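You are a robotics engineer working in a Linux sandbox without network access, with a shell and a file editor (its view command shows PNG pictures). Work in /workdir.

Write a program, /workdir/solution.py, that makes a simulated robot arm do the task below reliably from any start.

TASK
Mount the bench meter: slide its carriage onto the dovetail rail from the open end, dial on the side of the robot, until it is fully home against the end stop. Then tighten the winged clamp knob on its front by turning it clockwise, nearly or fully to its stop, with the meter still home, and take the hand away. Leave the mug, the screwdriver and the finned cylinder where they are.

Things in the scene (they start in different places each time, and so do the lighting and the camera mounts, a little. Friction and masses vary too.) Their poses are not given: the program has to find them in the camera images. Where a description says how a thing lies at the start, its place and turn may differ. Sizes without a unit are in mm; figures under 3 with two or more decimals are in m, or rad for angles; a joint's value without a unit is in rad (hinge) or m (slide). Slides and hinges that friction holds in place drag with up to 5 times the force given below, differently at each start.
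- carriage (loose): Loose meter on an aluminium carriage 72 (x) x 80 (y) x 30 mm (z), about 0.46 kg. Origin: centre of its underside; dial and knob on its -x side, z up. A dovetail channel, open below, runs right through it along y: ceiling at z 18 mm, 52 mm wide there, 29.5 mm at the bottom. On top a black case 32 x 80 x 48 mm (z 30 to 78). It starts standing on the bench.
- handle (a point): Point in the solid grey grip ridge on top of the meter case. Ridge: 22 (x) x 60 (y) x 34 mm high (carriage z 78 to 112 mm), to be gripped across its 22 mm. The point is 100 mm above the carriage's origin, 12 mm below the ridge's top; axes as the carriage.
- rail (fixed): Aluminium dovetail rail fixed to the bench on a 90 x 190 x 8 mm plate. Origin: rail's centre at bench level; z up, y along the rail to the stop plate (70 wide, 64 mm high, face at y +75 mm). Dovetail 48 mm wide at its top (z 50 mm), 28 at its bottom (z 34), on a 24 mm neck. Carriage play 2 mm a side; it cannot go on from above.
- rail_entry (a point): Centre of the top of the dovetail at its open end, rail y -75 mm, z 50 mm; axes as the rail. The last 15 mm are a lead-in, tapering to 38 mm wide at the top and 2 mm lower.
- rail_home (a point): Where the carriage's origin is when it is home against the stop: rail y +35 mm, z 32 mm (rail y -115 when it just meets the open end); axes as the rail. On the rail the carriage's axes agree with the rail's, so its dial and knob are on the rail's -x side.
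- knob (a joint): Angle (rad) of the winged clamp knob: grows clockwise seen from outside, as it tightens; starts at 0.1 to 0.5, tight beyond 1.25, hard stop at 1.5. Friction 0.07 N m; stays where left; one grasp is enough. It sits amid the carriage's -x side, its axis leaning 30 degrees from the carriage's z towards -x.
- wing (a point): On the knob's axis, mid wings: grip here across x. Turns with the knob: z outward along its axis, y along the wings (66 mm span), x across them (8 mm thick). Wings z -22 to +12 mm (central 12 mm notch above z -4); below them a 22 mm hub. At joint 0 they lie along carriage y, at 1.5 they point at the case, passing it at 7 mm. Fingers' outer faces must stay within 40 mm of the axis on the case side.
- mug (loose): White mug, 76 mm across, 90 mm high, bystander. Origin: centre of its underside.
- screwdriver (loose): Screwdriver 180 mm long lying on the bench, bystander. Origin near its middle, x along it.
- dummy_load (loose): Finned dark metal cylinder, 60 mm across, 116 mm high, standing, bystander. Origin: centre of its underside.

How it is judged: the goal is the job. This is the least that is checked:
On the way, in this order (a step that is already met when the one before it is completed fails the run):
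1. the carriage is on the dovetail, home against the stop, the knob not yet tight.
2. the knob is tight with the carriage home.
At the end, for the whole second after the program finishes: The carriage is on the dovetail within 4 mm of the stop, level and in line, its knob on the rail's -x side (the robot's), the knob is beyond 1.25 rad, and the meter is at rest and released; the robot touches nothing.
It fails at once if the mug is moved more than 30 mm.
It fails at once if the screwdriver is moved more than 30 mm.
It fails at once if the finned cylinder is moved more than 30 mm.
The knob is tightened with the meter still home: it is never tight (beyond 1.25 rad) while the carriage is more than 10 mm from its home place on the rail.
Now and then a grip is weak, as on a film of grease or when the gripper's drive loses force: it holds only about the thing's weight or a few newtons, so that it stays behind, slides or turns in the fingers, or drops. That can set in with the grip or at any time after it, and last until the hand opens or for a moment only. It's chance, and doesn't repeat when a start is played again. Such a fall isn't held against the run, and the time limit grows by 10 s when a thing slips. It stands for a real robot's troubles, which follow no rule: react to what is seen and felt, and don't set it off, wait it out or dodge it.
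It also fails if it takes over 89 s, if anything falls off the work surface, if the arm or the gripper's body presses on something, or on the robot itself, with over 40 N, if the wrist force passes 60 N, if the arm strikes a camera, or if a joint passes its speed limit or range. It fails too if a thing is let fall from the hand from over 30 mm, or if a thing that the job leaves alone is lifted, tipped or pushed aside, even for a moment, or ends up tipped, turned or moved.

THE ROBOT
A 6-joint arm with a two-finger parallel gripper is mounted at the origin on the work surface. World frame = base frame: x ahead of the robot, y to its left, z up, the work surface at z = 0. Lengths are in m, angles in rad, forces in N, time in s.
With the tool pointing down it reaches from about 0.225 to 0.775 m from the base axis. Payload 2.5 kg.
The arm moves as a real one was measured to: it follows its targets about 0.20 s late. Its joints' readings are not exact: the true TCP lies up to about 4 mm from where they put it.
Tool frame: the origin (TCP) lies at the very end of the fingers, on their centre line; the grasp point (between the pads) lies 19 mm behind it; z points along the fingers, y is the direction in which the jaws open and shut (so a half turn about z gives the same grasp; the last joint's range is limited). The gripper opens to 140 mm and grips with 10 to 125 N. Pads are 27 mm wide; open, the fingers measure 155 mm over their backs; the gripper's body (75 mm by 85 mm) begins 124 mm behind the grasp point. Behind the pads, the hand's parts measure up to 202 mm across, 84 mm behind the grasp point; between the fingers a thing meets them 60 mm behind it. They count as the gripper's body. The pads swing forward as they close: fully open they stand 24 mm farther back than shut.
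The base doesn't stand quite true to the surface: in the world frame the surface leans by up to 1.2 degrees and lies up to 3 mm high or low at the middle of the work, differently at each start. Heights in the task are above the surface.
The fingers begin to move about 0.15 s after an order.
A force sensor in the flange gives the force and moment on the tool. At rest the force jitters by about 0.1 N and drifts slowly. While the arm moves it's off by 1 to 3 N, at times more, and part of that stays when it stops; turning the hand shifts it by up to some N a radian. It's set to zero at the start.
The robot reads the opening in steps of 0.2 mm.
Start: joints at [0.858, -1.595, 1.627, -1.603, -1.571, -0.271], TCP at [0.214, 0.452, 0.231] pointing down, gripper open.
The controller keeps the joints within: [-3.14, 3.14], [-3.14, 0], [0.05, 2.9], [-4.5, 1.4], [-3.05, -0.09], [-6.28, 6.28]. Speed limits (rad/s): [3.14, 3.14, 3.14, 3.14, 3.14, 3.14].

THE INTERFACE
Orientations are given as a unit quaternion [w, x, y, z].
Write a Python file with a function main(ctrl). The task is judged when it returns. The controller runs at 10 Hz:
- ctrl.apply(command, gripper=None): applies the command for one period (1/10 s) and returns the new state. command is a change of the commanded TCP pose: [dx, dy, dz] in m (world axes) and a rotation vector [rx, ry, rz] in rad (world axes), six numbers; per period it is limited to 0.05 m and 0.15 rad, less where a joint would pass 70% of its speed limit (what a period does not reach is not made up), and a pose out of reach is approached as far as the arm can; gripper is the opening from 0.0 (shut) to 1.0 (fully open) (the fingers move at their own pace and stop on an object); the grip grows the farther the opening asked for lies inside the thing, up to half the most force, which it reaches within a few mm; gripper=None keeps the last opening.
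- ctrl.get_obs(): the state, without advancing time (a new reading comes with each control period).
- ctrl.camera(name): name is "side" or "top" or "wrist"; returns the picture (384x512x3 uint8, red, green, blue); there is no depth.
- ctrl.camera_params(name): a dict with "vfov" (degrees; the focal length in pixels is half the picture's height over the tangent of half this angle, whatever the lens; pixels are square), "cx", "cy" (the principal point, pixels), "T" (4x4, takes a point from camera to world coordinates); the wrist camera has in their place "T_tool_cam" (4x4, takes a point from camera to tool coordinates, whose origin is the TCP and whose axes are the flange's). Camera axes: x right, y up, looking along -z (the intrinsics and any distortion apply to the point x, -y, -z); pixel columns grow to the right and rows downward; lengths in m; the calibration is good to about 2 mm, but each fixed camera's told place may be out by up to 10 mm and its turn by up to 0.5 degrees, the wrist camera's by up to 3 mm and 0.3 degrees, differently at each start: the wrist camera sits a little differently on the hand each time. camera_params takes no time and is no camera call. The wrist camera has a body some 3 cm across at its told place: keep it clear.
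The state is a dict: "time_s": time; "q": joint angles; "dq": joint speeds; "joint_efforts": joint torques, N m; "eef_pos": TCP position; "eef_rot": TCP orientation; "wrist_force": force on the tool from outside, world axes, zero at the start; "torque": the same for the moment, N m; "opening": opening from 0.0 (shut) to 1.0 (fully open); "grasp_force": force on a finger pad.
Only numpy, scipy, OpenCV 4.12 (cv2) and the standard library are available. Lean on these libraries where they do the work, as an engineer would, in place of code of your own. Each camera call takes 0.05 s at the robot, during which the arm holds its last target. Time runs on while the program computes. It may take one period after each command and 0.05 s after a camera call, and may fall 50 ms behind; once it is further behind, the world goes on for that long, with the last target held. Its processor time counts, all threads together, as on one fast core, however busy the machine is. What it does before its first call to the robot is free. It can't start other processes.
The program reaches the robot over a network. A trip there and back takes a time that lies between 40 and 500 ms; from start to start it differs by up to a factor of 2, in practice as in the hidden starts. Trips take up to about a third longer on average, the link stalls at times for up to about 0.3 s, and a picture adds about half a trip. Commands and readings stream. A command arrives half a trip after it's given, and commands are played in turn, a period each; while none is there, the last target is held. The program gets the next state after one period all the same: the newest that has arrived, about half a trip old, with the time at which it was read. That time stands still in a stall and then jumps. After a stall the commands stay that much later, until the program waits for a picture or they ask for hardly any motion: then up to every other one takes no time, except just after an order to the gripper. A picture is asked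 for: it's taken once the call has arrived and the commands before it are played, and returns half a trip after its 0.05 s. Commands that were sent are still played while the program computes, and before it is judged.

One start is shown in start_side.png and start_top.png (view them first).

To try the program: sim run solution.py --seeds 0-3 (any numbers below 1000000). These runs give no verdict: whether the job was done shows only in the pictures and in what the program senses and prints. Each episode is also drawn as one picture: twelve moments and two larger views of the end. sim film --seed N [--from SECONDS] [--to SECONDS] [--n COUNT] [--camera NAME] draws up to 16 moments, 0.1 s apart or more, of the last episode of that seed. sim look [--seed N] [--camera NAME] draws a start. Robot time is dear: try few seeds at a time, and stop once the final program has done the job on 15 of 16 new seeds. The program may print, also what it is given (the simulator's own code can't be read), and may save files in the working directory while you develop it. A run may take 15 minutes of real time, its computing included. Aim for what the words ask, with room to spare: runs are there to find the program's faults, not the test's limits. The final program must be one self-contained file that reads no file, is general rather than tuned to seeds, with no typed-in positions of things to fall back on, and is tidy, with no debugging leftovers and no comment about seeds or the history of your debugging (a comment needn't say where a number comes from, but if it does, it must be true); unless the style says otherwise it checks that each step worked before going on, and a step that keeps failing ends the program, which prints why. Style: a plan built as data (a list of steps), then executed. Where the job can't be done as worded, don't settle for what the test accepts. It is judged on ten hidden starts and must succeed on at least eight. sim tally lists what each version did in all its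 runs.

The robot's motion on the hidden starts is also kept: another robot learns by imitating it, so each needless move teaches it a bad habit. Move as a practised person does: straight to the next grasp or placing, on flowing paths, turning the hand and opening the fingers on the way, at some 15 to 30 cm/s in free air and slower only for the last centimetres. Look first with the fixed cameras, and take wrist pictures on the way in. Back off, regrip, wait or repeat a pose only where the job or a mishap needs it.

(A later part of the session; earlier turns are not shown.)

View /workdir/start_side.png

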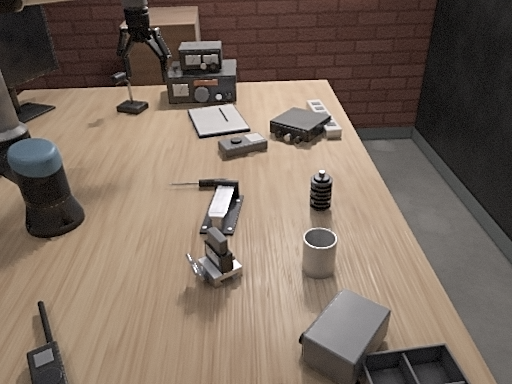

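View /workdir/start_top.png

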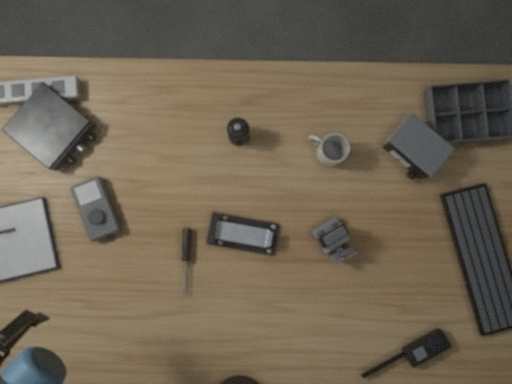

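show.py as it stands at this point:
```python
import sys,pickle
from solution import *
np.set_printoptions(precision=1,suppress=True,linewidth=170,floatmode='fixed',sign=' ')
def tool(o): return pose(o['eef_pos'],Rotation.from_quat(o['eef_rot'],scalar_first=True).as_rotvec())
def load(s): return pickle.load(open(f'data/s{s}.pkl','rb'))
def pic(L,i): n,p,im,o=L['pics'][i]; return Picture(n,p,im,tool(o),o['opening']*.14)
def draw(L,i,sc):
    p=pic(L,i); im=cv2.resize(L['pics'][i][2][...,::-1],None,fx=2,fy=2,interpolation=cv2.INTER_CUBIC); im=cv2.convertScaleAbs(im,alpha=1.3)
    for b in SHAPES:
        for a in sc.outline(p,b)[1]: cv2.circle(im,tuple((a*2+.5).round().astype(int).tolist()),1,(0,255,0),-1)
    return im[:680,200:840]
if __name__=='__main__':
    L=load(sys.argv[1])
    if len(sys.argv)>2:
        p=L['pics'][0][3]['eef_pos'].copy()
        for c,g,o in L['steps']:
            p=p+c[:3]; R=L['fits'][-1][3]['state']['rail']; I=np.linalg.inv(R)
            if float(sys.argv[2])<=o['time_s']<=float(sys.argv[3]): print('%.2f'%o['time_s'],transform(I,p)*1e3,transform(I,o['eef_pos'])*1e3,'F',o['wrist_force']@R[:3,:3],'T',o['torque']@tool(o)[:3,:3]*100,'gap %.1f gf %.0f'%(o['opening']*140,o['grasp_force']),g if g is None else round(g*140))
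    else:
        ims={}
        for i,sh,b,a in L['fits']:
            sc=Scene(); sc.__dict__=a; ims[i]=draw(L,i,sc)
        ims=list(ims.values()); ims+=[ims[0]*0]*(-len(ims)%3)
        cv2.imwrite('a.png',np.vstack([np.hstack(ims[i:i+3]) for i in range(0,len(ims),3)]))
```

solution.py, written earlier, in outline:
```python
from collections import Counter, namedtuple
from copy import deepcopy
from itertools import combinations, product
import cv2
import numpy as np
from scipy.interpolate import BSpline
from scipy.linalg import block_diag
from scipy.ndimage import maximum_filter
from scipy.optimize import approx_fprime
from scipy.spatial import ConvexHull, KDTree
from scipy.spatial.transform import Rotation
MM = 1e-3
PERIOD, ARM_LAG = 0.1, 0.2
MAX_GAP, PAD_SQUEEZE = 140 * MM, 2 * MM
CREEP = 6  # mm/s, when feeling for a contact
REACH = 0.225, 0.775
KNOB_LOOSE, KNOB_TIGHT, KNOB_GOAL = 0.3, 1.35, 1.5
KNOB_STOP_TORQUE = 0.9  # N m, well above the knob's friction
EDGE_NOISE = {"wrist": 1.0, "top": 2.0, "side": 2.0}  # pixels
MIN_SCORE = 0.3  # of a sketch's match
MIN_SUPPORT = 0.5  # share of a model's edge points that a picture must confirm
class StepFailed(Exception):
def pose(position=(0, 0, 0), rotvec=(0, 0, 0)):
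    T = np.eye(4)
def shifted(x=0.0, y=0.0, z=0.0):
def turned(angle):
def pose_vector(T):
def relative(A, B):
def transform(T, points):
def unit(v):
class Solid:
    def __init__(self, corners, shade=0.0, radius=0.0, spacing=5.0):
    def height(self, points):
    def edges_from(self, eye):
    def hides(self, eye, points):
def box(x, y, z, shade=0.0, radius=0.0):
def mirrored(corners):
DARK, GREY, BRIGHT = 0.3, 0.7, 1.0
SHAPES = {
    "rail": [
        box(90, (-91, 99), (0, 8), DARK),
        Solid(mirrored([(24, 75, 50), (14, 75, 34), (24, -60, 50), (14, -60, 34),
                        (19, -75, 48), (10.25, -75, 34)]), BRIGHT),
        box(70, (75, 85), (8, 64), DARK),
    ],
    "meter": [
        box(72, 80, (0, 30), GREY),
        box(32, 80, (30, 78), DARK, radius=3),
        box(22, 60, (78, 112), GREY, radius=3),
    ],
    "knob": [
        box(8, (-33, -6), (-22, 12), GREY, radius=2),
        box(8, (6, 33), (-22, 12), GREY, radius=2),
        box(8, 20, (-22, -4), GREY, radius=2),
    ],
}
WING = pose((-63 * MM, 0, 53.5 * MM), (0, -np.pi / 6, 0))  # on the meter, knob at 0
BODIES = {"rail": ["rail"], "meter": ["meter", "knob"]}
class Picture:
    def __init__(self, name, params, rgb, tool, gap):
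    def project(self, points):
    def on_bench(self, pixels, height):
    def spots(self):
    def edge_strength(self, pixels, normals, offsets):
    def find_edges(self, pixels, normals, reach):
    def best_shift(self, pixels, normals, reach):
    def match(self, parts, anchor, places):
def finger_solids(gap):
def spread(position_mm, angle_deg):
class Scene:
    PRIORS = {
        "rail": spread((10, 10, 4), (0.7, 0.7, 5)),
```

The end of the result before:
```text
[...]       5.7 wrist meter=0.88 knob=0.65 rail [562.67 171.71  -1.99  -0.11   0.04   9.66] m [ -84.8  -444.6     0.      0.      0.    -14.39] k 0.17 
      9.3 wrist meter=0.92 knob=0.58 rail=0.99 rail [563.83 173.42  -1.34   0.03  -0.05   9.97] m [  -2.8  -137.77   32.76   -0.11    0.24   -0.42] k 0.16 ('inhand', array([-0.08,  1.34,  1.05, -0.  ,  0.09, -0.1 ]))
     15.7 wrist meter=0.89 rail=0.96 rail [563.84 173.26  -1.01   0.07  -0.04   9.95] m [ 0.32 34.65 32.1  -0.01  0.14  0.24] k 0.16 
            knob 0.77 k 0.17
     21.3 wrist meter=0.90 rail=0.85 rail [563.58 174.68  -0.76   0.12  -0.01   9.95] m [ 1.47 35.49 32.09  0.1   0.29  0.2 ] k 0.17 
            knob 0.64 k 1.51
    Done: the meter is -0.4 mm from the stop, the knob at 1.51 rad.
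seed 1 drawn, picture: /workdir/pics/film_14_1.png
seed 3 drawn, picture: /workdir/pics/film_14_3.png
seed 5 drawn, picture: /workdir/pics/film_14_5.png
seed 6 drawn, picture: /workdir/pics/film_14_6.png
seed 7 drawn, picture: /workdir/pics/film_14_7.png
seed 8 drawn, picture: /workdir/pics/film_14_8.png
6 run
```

```bash
cd /workdir; python3 show.py 3 5 11; python3 show.py 6; mv a.png b.png; python3 show.py 3
```

View /workdir/a.png

View /workdir/b.png

```text
5.03 [-125.5 -216.1  108.0] [-124.0 -218.2  131.5] F [ 0.5 -0.3 -0.0] T [-0.5  0.1  0.6] gap 58.9 gf 0 None
5.12 [-125.5 -216.2   97.4] [-124.7 -217.2  124.2] F [ 0.3 -0.4  0.2] T [ 1.7  0.1 -0.1] gap 44.2 gf 0 None
5.22 [-125.5 -216.2   89.5] [-125.1 -216.6  113.8] F [-0.2 -0.8 -0.0] T [ 0.9 -1.0 -0.4] gap 44.0 gf 0 None
5.32 [-125.5 -216.2   86.8] [-125.3 -216.4  104.7] F [ 0.2 -0.7  0.2] T [ 0.4 -0.6  0.1] gap 44.0 gf 0 None
5.42 [-125.5 -216.2   86.8] [-125.4 -216.2   95.5] F [-0.1  0.1 -0.4] T [ 0.5 -0.4  0.6] gap 44.0 gf 0 34
5.52 [-125.5 -216.2   86.8] [-125.5 -216.2   90.7] F [-0.1  0.2 -0.7] T [ 0.6  0.4  0.6] gap 44.0 gf 0 26
5.62 [-125.5 -216.2   86.8] [-125.5 -216.2   88.1] F [ 0.2 -0.2 -0.4] T [ 0.7 -1.3 -0.5] gap 34.2 gf 0 0
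5.72 [-125.5 -216.2   86.8] [-125.5 -216.2   87.3] F [ 0.3 -0.5  0.2] T [-0.7 -1.6  0.1] gap 26.1 gf 0 None
5.83 [-125.5 -216.2   86.8] [-125.3 -216.4   87.2] F [-1.0  0.9  4.2] T [ 31.1   1.4   1.2] gap 19.5 gf 62 None
5.92 [-125.5 -216.2   88.0] [-125.3 -216.3   87.2] F [-1.7  0.9  6.1] T [57.5  2.5 -0.3] gap 19.5 gf 63 None
6.02 [-125.3 -216.2   93.0] [-125.3 -216.3   87.3] F [-0.4  0.3  1.9] T [ 3.8 -4.2 -0.4] gap 19.5 gf 62 None
6.12 [-124.1 -215.7  104.0] [-125.6 -216.0   87.7] F [-0.1  0.0 -6.6] T [ 3.8  2.0 -0.1] gap 19.5 gf 62 None
6.22 [-116.9 -212.6  118.3] [-125.7 -215.8   90.9] F [-0.7 -0.2 -6.8] T [-2.3 -1.1 -0.3] gap 19.5 gf 62 None
6.32 [-100.1 -205.4  119.8] [-124.4 -215.4   98.4] F [-1.0 -0.0 -7.2] T [  5.4 -10.7   0.2] gap 19.5 gf 62 None
6.42 [ -84.6 -198.7  119.8] [-119.1 -213.5  108.5] F [-1.1 -0.5 -5.5] T [ 11.4 -23.1   0.6] gap 19.5 gf 62 None
6.53 [ -70.4 -192.5  119.8] [-107.1 -208.6  115.4] F [-1.5 -0.3 -5.6] T [ 2.1 -7.6  0.2] gap 19.5 gf 62 None
6.62 [ -56.2 -186.4  119.8] [ -95.0 -203.3  117.8] F [-0.1  0.2 -5.1] T [-3.9 -0.0  0.8] gap 19.5 gf 62 None
6.72 [ -41.4 -180.0  119.8] [ -81.4 -197.4  118.8] F [-0.6  0.3 -6.1] T [-2.2  0.3 -0.8] gap 19.5 gf 62 None
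6.81 [ -26.3 -173.4  119.7] [ -68.5 -191.8  119.2] F [-0.3  0.2 -5.9] T [-2.9 -0.4 -0.6] gap 19.5 gf 61 None
6.92 [ -12.2 -165.2  119.7] [ -52.9 -185.1  119.3] F [ 0.1 -0.2 -5.9] T [-3.8 -0.5 -1.0] gap 19.5 gf 61 None
7.02 [  -3.2 -153.5  119.7] [ -38.2 -178.6  119.4] F [-0.1 -0.5 -5.7] T [-6.9 -4.2 -1.3] gap 19.5 gf 61 None
7.12 [  -0.2 -143.3  119.7] [ -24.0 -171.0  119.3] F [ 0.6  0.1 -6.6] T [-18.6  -9.3  -0.4] gap 19.5 gf 61 None
7.22 [   0.2 -138.3  119.7] [ -12.6 -161.5  119.2] F [ 0.3 -0.1 -6.7] T [-25.5  -0.7  -2.1] gap 19.5 gf 61 None
7.32 [   0.3 -137.1  119.7] [  -5.6 -151.6  119.1] F [-0.4  0.7 -6.1] T [-21.8  12.3  -0.7] gap 19.5 gf 61 None
7.42 [   0.3 -137.1  119.7] [  -2.3 -144.0  119.0] F [-0.5  1.1 -6.3] T [-14.0  16.8  -0.7] gap 19.5 gf 61 None
7.53 [   0.3 -137.1  119.7] [  -0.8 -139.6  119.0] F [-0.3  0.5 -6.3] T [-8.8  9.7 -0.6] gap 19.5 gf 61 None
7.92 [   0.2 -133.9  118.9] [  -0.1 -136.9  119.0] F [-0.7 -0.1 -6.0] T [-6.3  1.1 -0.7] gap 19.5 gf 61 None
8.03 [   0.2 -130.6  118.1] [  -0.1 -136.5  119.0] F [-0.8 -0.4 -5.8] T [-5.5 -5.8 -0.2] gap 19.5 gf 61 None
8.12 [   0.1 -127.4  117.3] [  -0.1 -135.0  118.6] F [-0.7 -0.4 -5.8] T [-6.4 -4.0 -0.8] gap 19.5 gf 61 None
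8.23 [   0.1 -123.9  117.3] [  -0.1 -132.1  117.9] F [-0.8  0.2 -6.0] T [-7.2  0.9 -0.1] gap 19.5 gf 61 None
8.32 [   0.1 -120.4  117.3] [  -0.1 -129.3  117.3] F [-0.8 -0.0 -6.1] T [-7.3  1.7  0.0] gap 19.5 gf 61 None
8.43 [   0.1 -116.9  117.3] [  -0.2 -126.1  116.9] F [-0.6 -0.3 -5.9] T [-7.9  4.1 -0.0] gap 19.5 gf 61 None
8.52 [   0.1 -113.4  117.3] [  -0.2 -122.9  116.8] F [-0.4  0.2 -6.1] T [-7.6  3.1 -0.5] gap 19.5 gf 61 None
8.62 [   0.1 -109.9  117.3] [  -0.2 -119.2  116.7] F [-0.6  0.4 -6.1] T [-9.2  3.9 -0.8] gap 19.5 gf 61 None
8.73 [   0.1 -106.4  117.3] [  -0.2 -115.7  116.7] F [-1.0 -4.5 -5.6] T [  -3.8 -194.4    1.6] gap 19.5 gf 62 None
8.83 [   0.1 -102.9  117.3] [  -0.1 -113.7  117.1] F [ -1.7 -12.9  -3.2] T [  13.7 -502.2   -5.9] gap 19.5 gf 62 None
8.93 [  0.1 -99.3 117.3] [  -0.0 -111.0  117.3] F [ -0.6 -12.3  -3.4] T [  -8.1 -500.9   -1.8] gap 19.5 gf 62 None
9.03 [  0.1 -94.7 117.3] [   0.1 -107.5  117.4] F [ -0.1 -11.4  -3.0] T [ -12.0 -479.7   -2.6] gap 19.5 gf 62 None
9.13 [  0.1 -88.9 117.3] [   0.1 -103.7  117.5] F [ -0.8 -13.1  -2.6] T [  -4.8 -500.9   -2.2] gap 19.5 gf 62 None
9.23 [  0.1 -81.5 117.3] [  0.1 -99.7 117.5] F [ -0.8 -13.1  -1.6] T [  -5.7 -513.2   -3.1] gap 19.5 gf 62 None
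9.33 [  0.1 -72.2 117.4] [  0.2 -94.7 117.6] F [ -1.1 -13.5  -0.7] T [  -4.2 -521.4   -2.7] gap 19.5 gf 62 None
9.43 [  0.1 -61.2 117.4] [  0.2 -88.2 117.7] F [ -1.5 -13.7   1.0] T [   3.5 -533.3    0.1] gap 19.5 gf 62 None
9.53 [  0.1 -50.2 117.5] [  0.3 -80.8 117.8] F [ -1.0 -13.5  -0.4] T [  -7.4 -512.0   -0.2] gap 19.5 gf 61 None
9.63 [  0.1 -39.2 117.5] [  0.4 -70.3 117.8] F [ -0.9 -12.9  -0.6] T [ -13.1 -507.8    0.6] gap 19.5 gf 61 None
9.72 [  0.1 -28.2 117.6] [  0.3 -60.7 117.6] F [ -0.2 -13.2  -3.8] T [ -28.3 -499.3    0.0] gap 19.5 gf 61 None
9.82 [  0.1 -17.2 117.6] [  0.2 -49.8 117.5] F [ -1.2 -12.4   1.1] T [   6.1 -480.1    6.3] gap 19.5 gf 62 None
9.93 [  0.1  -6.2 117.7] [  0.5 -38.8 118.0] F [ -0.2 -11.2   2.0] T [ -10.0 -450.9    5.7] gap 19.5 gf 62 None
10.02 [   0.1    4.8  117.7] [  0.5 -28.6 118.0] F [ -0.8 -10.0   1.8] T [ -11.0 -421.2    4.2] gap 19.5 gf 62 None
10.12 [   0.1   13.0  117.8] [  1.0 -16.2 118.6] F [-0.9 -4.8 12.1] T [ -15.5 -279.5    3.5] gap 19.5 gf 63 None
10.23 [   0.1   19.0  118.1] [  0.6  -4.8 118.6] F [ -0.4 -17.6  -9.3] T [ -37.8 -618.9    6.9] gap 19.5 gf 61 None
10.33 [  0.6  -6.8 118.6] [ -0.7   2.2 116.4] F [  3.4 -34.2 -33.4] T [ -180.3 -1136.5   -20.2] gap 19.3 gf 61 None
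10.43 [  0.6  -6.8 118.6] [ -1.4   5.3 115.2] F [  1.9 -35.8 -34.4] T [ -151.5 -1206.4   -26.4] gap 19.3 gf 62 50
10.53 [  0.6  -6.8 118.6] [ -0.6   1.7 116.6] F [-3.7 -5.3 -9.0] T [  99.2 -159.4   13.8] gap 19.3 gf 64 None
10.62 [  0.6  -6.8 118.6] [  0.3  -2.5 117.9] F [-0.8 -0.2 -0.7] T [-0.3 -5.2 -0.3] gap 31.2 gf 0 None
10.72 [  0.6  -6.8 120.8] [  0.6  -5.2 118.5] F [-0.5  0.2 -0.9] T [ 0.7  0.0 -1.5] gap 49.7 gf 0 100
10.83 [  0.7  -6.9 128.5] [  0.6  -6.3 118.8] F [-1.0  0.7 -0.5] T [ 1.4  0.8 -1.3] gap 49.9 gf 0 None
10.93 [  0.7  -7.2 141.9] [  0.5  -6.6 120.1] F [-1.1  0.6 -0.7] T [ 1.8  2.2 -0.6] gap 61.9 gf 0 None
```

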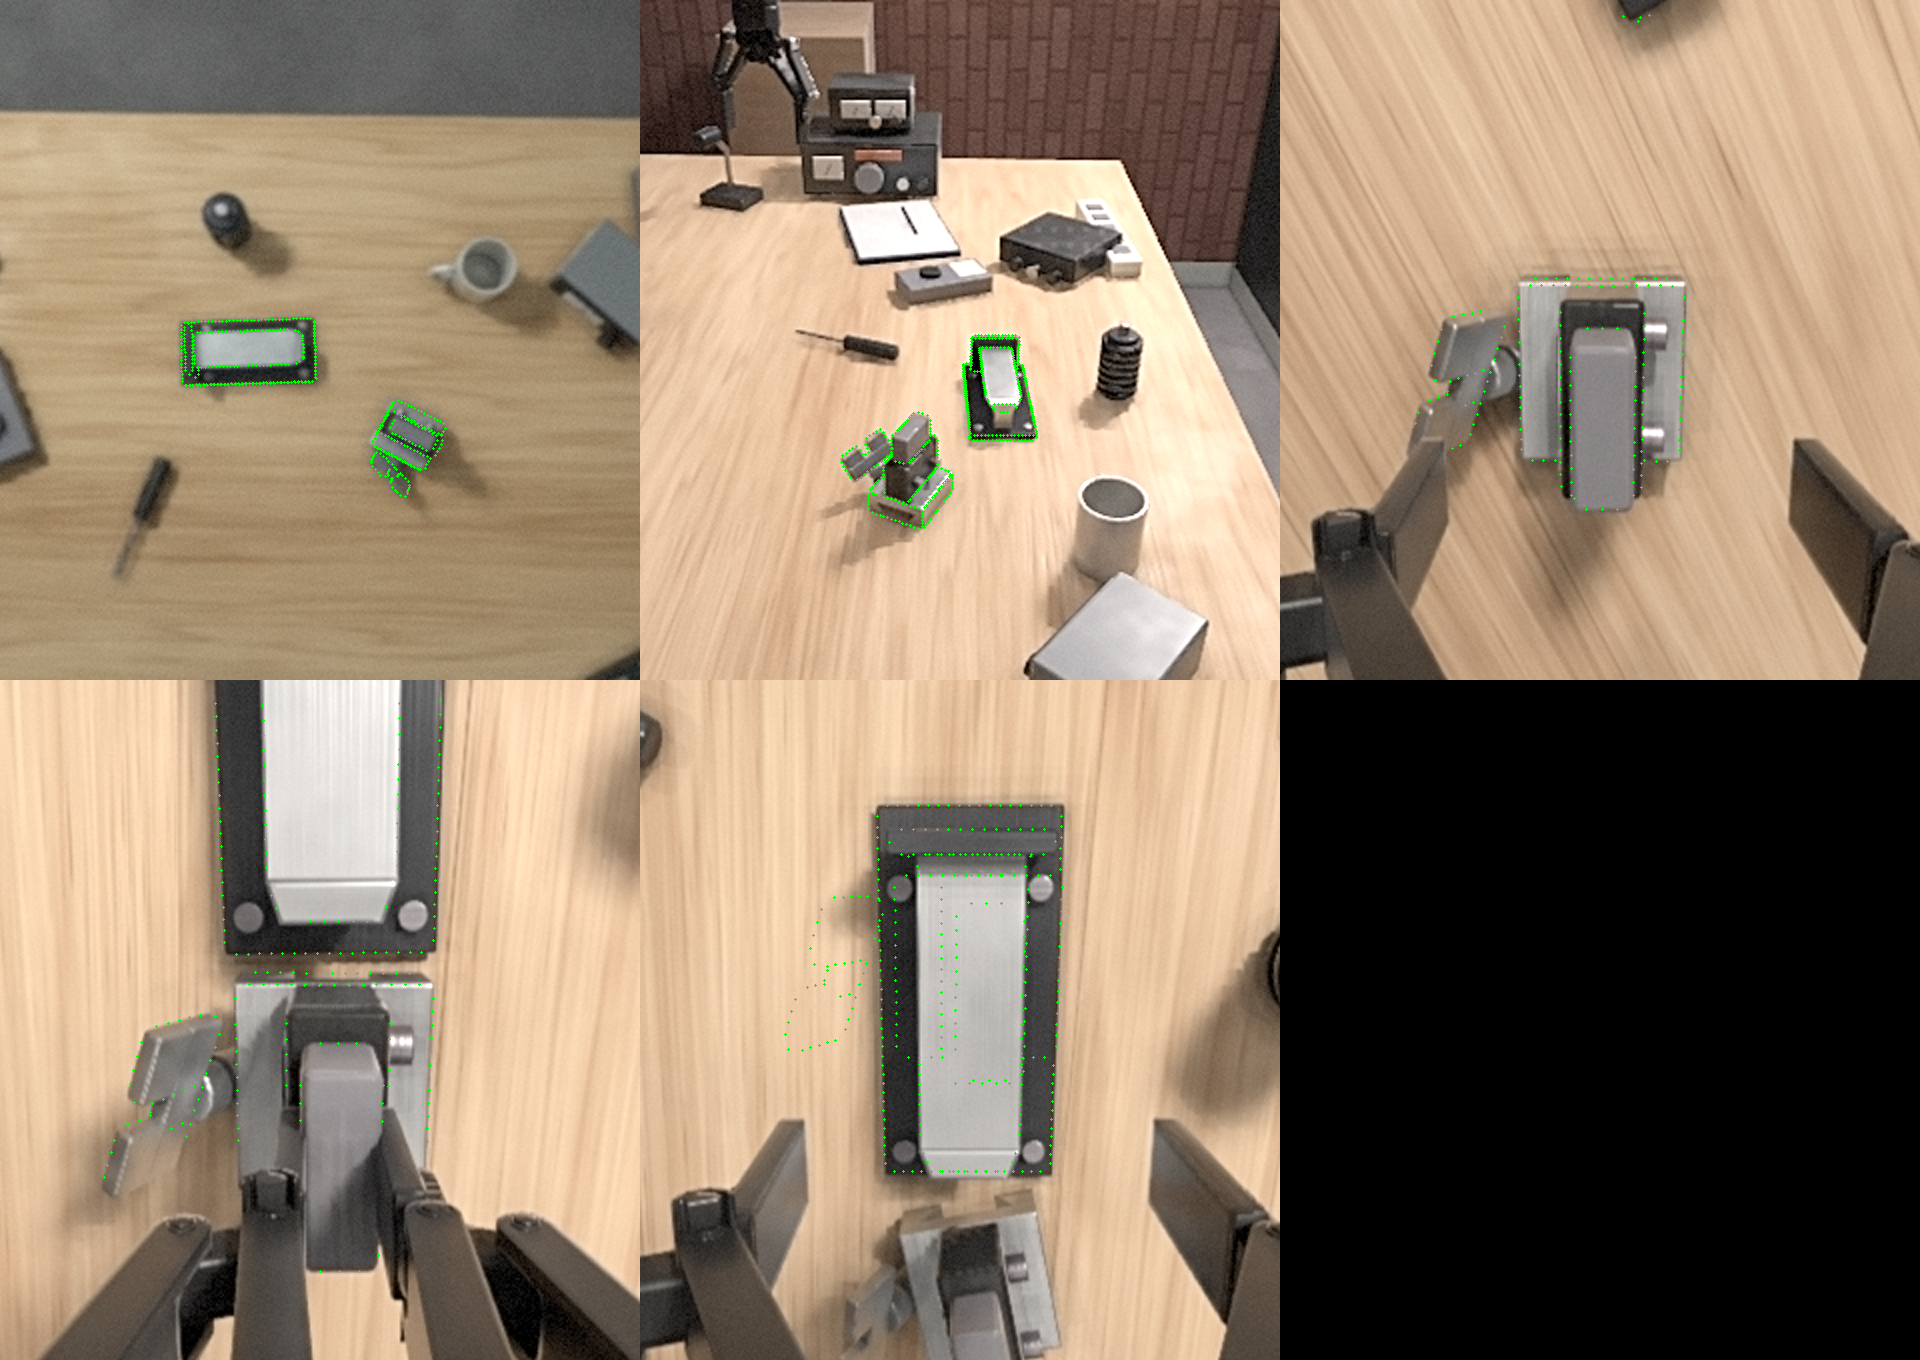

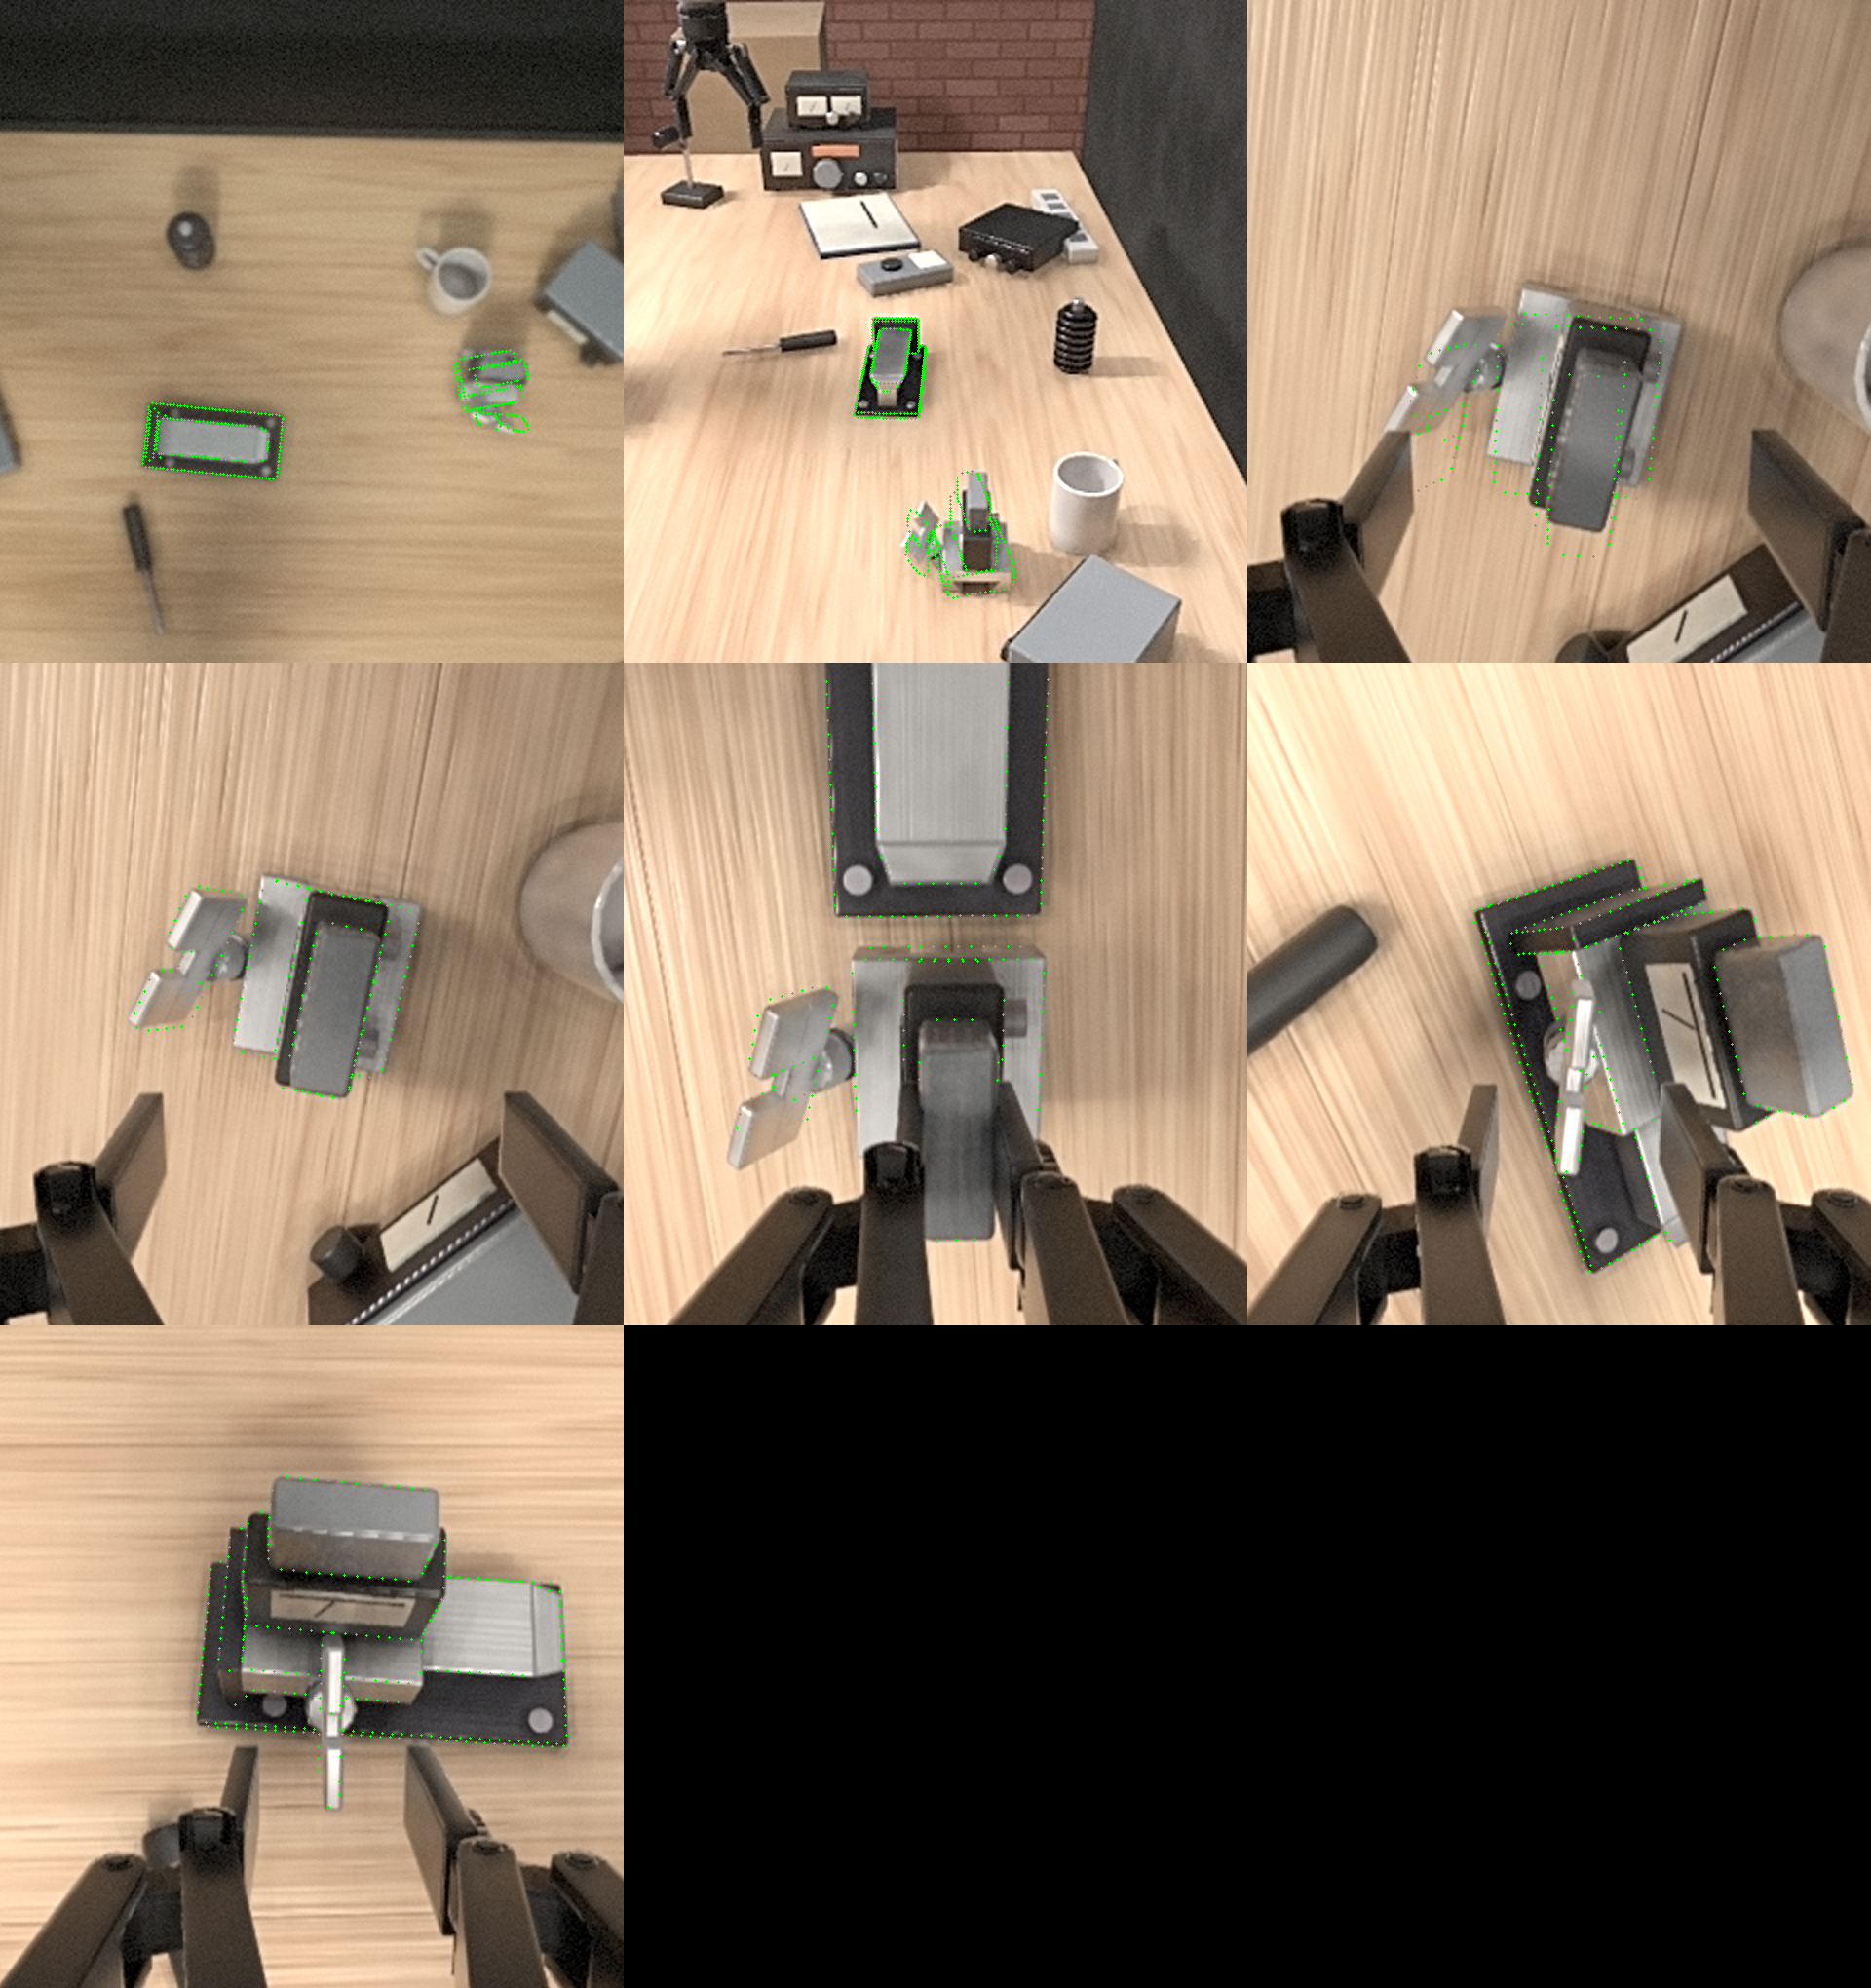

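```bash
cd /workdir; cat > bias.py <<'E'
from show import *
import solution as S, copy
full=dict(SHAPES)
for gam,cw in ((1,.6),(1.6,.6),(2.2,.6),(1,.2),(1.6,.2)):
  print('gamma',gam,cw)
  for seed in (1,4,5,6,7,8,3):
    L=load(seed); fin=L['fits'][-1][3]
    i,sh,b,a=[f for f in L['fits'] if f[3]['held']][0]
    p=pic(L,i); p.colour=np.dstack([cv2.GaussianBlur(p.light**gam/gam**.7,(0,0),.7),cw*p.warmth]); out=[]
    for body,sub in (('rail',[0]),('rail',[1]),('rail',[0,1]),('meter',[0]),('meter',[1]),('meter',[2]),('meter',[0,1,2])):
        sc=Scene(); sc.__dict__=copy.deepcopy(a); sc.last_tool=None
        sc.covariance=np.eye(42)*1e-12
        T0=fin['state']['rail'] if body=='rail' else np.linalg.inv(RIDGE_GRASP)
        sc.assume(body,T0,spread((5,5,20),(.05,.05,1)))
        for k,q in enumerate(SHAPES[body]):
            if k not in sub: q.edges_from=lambda e:(np.zeros((0,3)),)*2
        sc.update(p,{body:0})
        for q in SHAPES[body]: q.__dict__.pop('edges_from',None)
        out.append(relative(T0,sc.state[body])[2,3]*1e3)
    print(seed,np.array(out))
E
python3 bias.py
```

```text
gamma 1 0.6
1 [-0.0 -3.9 -0.7 -3.6 -1.9  1.2  0.7]
4 [ 0.0 -0.3  0.0  3.3  2.2  4.3  3.8]
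5 [-0.3 -4.1 -0.8 -3.5 -2.4  0.7 -2.8]
6 [ 0.3  1.1  0.1 -0.2  8.4  1.4  0.2]
7 [ 0.3 -1.8 -0.2 -1.0 -3.9  1.0 -0.3]
8 [-0.2 -0.3 -0.2  0.5 -0.4  2.3  1.2]
3 [ 5.5  1.5  5.2  2.8 -3.6  3.6  4.1]
gamma 1.6 0.6
1 [-0.0 -6.1 -0.8 -3.8 -1.3  1.1  0.9]
4 [ 0.1 -1.7 -0.3  3.1  2.7  5.6  3.7]
5 [ 0.2 -8.8 -0.5 -3.5 -1.7  0.5 -2.7]
6 [ 0.4 -0.1 -0.1 -0.1  8.5  2.5 -0.8]
7 [-3.7 -3.6 -5.2 -1.1 -3.2  0.9 -0.3]
8 [ 0.2 -2.7 -0.4  0.3  0.4  2.0  1.3]
3 [ 5.9 -1.9  5.6  2.9 -3.9  3.5  5.0]
gamma 2.2 0.6
1 [-0.5 -7.0 -3.7 -4.0 -0.8  1.2  1.1]
4 [ 0.2 -3.0 -0.5  2.8  3.2  3.7  3.7]
5 [  0.7 -10.1  -5.1  -3.5  -1.3   0.5  -3.1]
6 [-4.6 -1.2 -8.4 -0.2  8.7  8.2 -0.5]
7 [-3.8 -4.7 -6.2 -1.1 -2.5  0.6 -0.2]
8 [-5.2 -5.3 -5.2  0.2  0.8 12.5  0.4]
3 [ 0.1 -3.2  0.2  3.4 -3.5  3.4  5.1]
gamma 1 0.2
1 [ 0.3 -3.7 -0.5 -4.0 -1.9  1.2  1.5]
4 [ 0.3 -0.3  0.2  3.1  2.6  4.3  3.7]
5 [-0.3 -4.1 -0.9 -4.0 -2.4  0.7 -2.7]
6 [ 0.6  1.1  0.5 -0.5  8.0  1.4  2.2]
7 [ 1.1 -1.8  0.4 -1.5 -3.9  1.0 -0.5]
8 [-0.1 -0.3 -0.1  0.2 -0.3  2.4  1.5]
3 [ 5.6  1.2  5.2  2.8 -3.6  3.6  3.9]
gamma 1.6 0.2
1 [ 0.4 -6.1 -0.5 -4.2 -1.2  1.1  0.8]
4 [ 0.4 -1.7  0.0  2.6  3.2  4.7  3.6]
5 [ 0.1 -8.9 -0.5 -4.1 -1.8  0.6 -2.7]
6 [ 0.9 -0.1  0.4 -0.5  8.5  7.9  0.7]
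7 [ 1.3 -3.5  0.4 -1.7 -3.1  0.9 -0.3]
8 [ 0.2 -2.7 -0.2  0.0  0.4  2.1  1.8]
3 [ 5.9 -1.8  5.5  3.1 -2.9  3.5  4.0]
```

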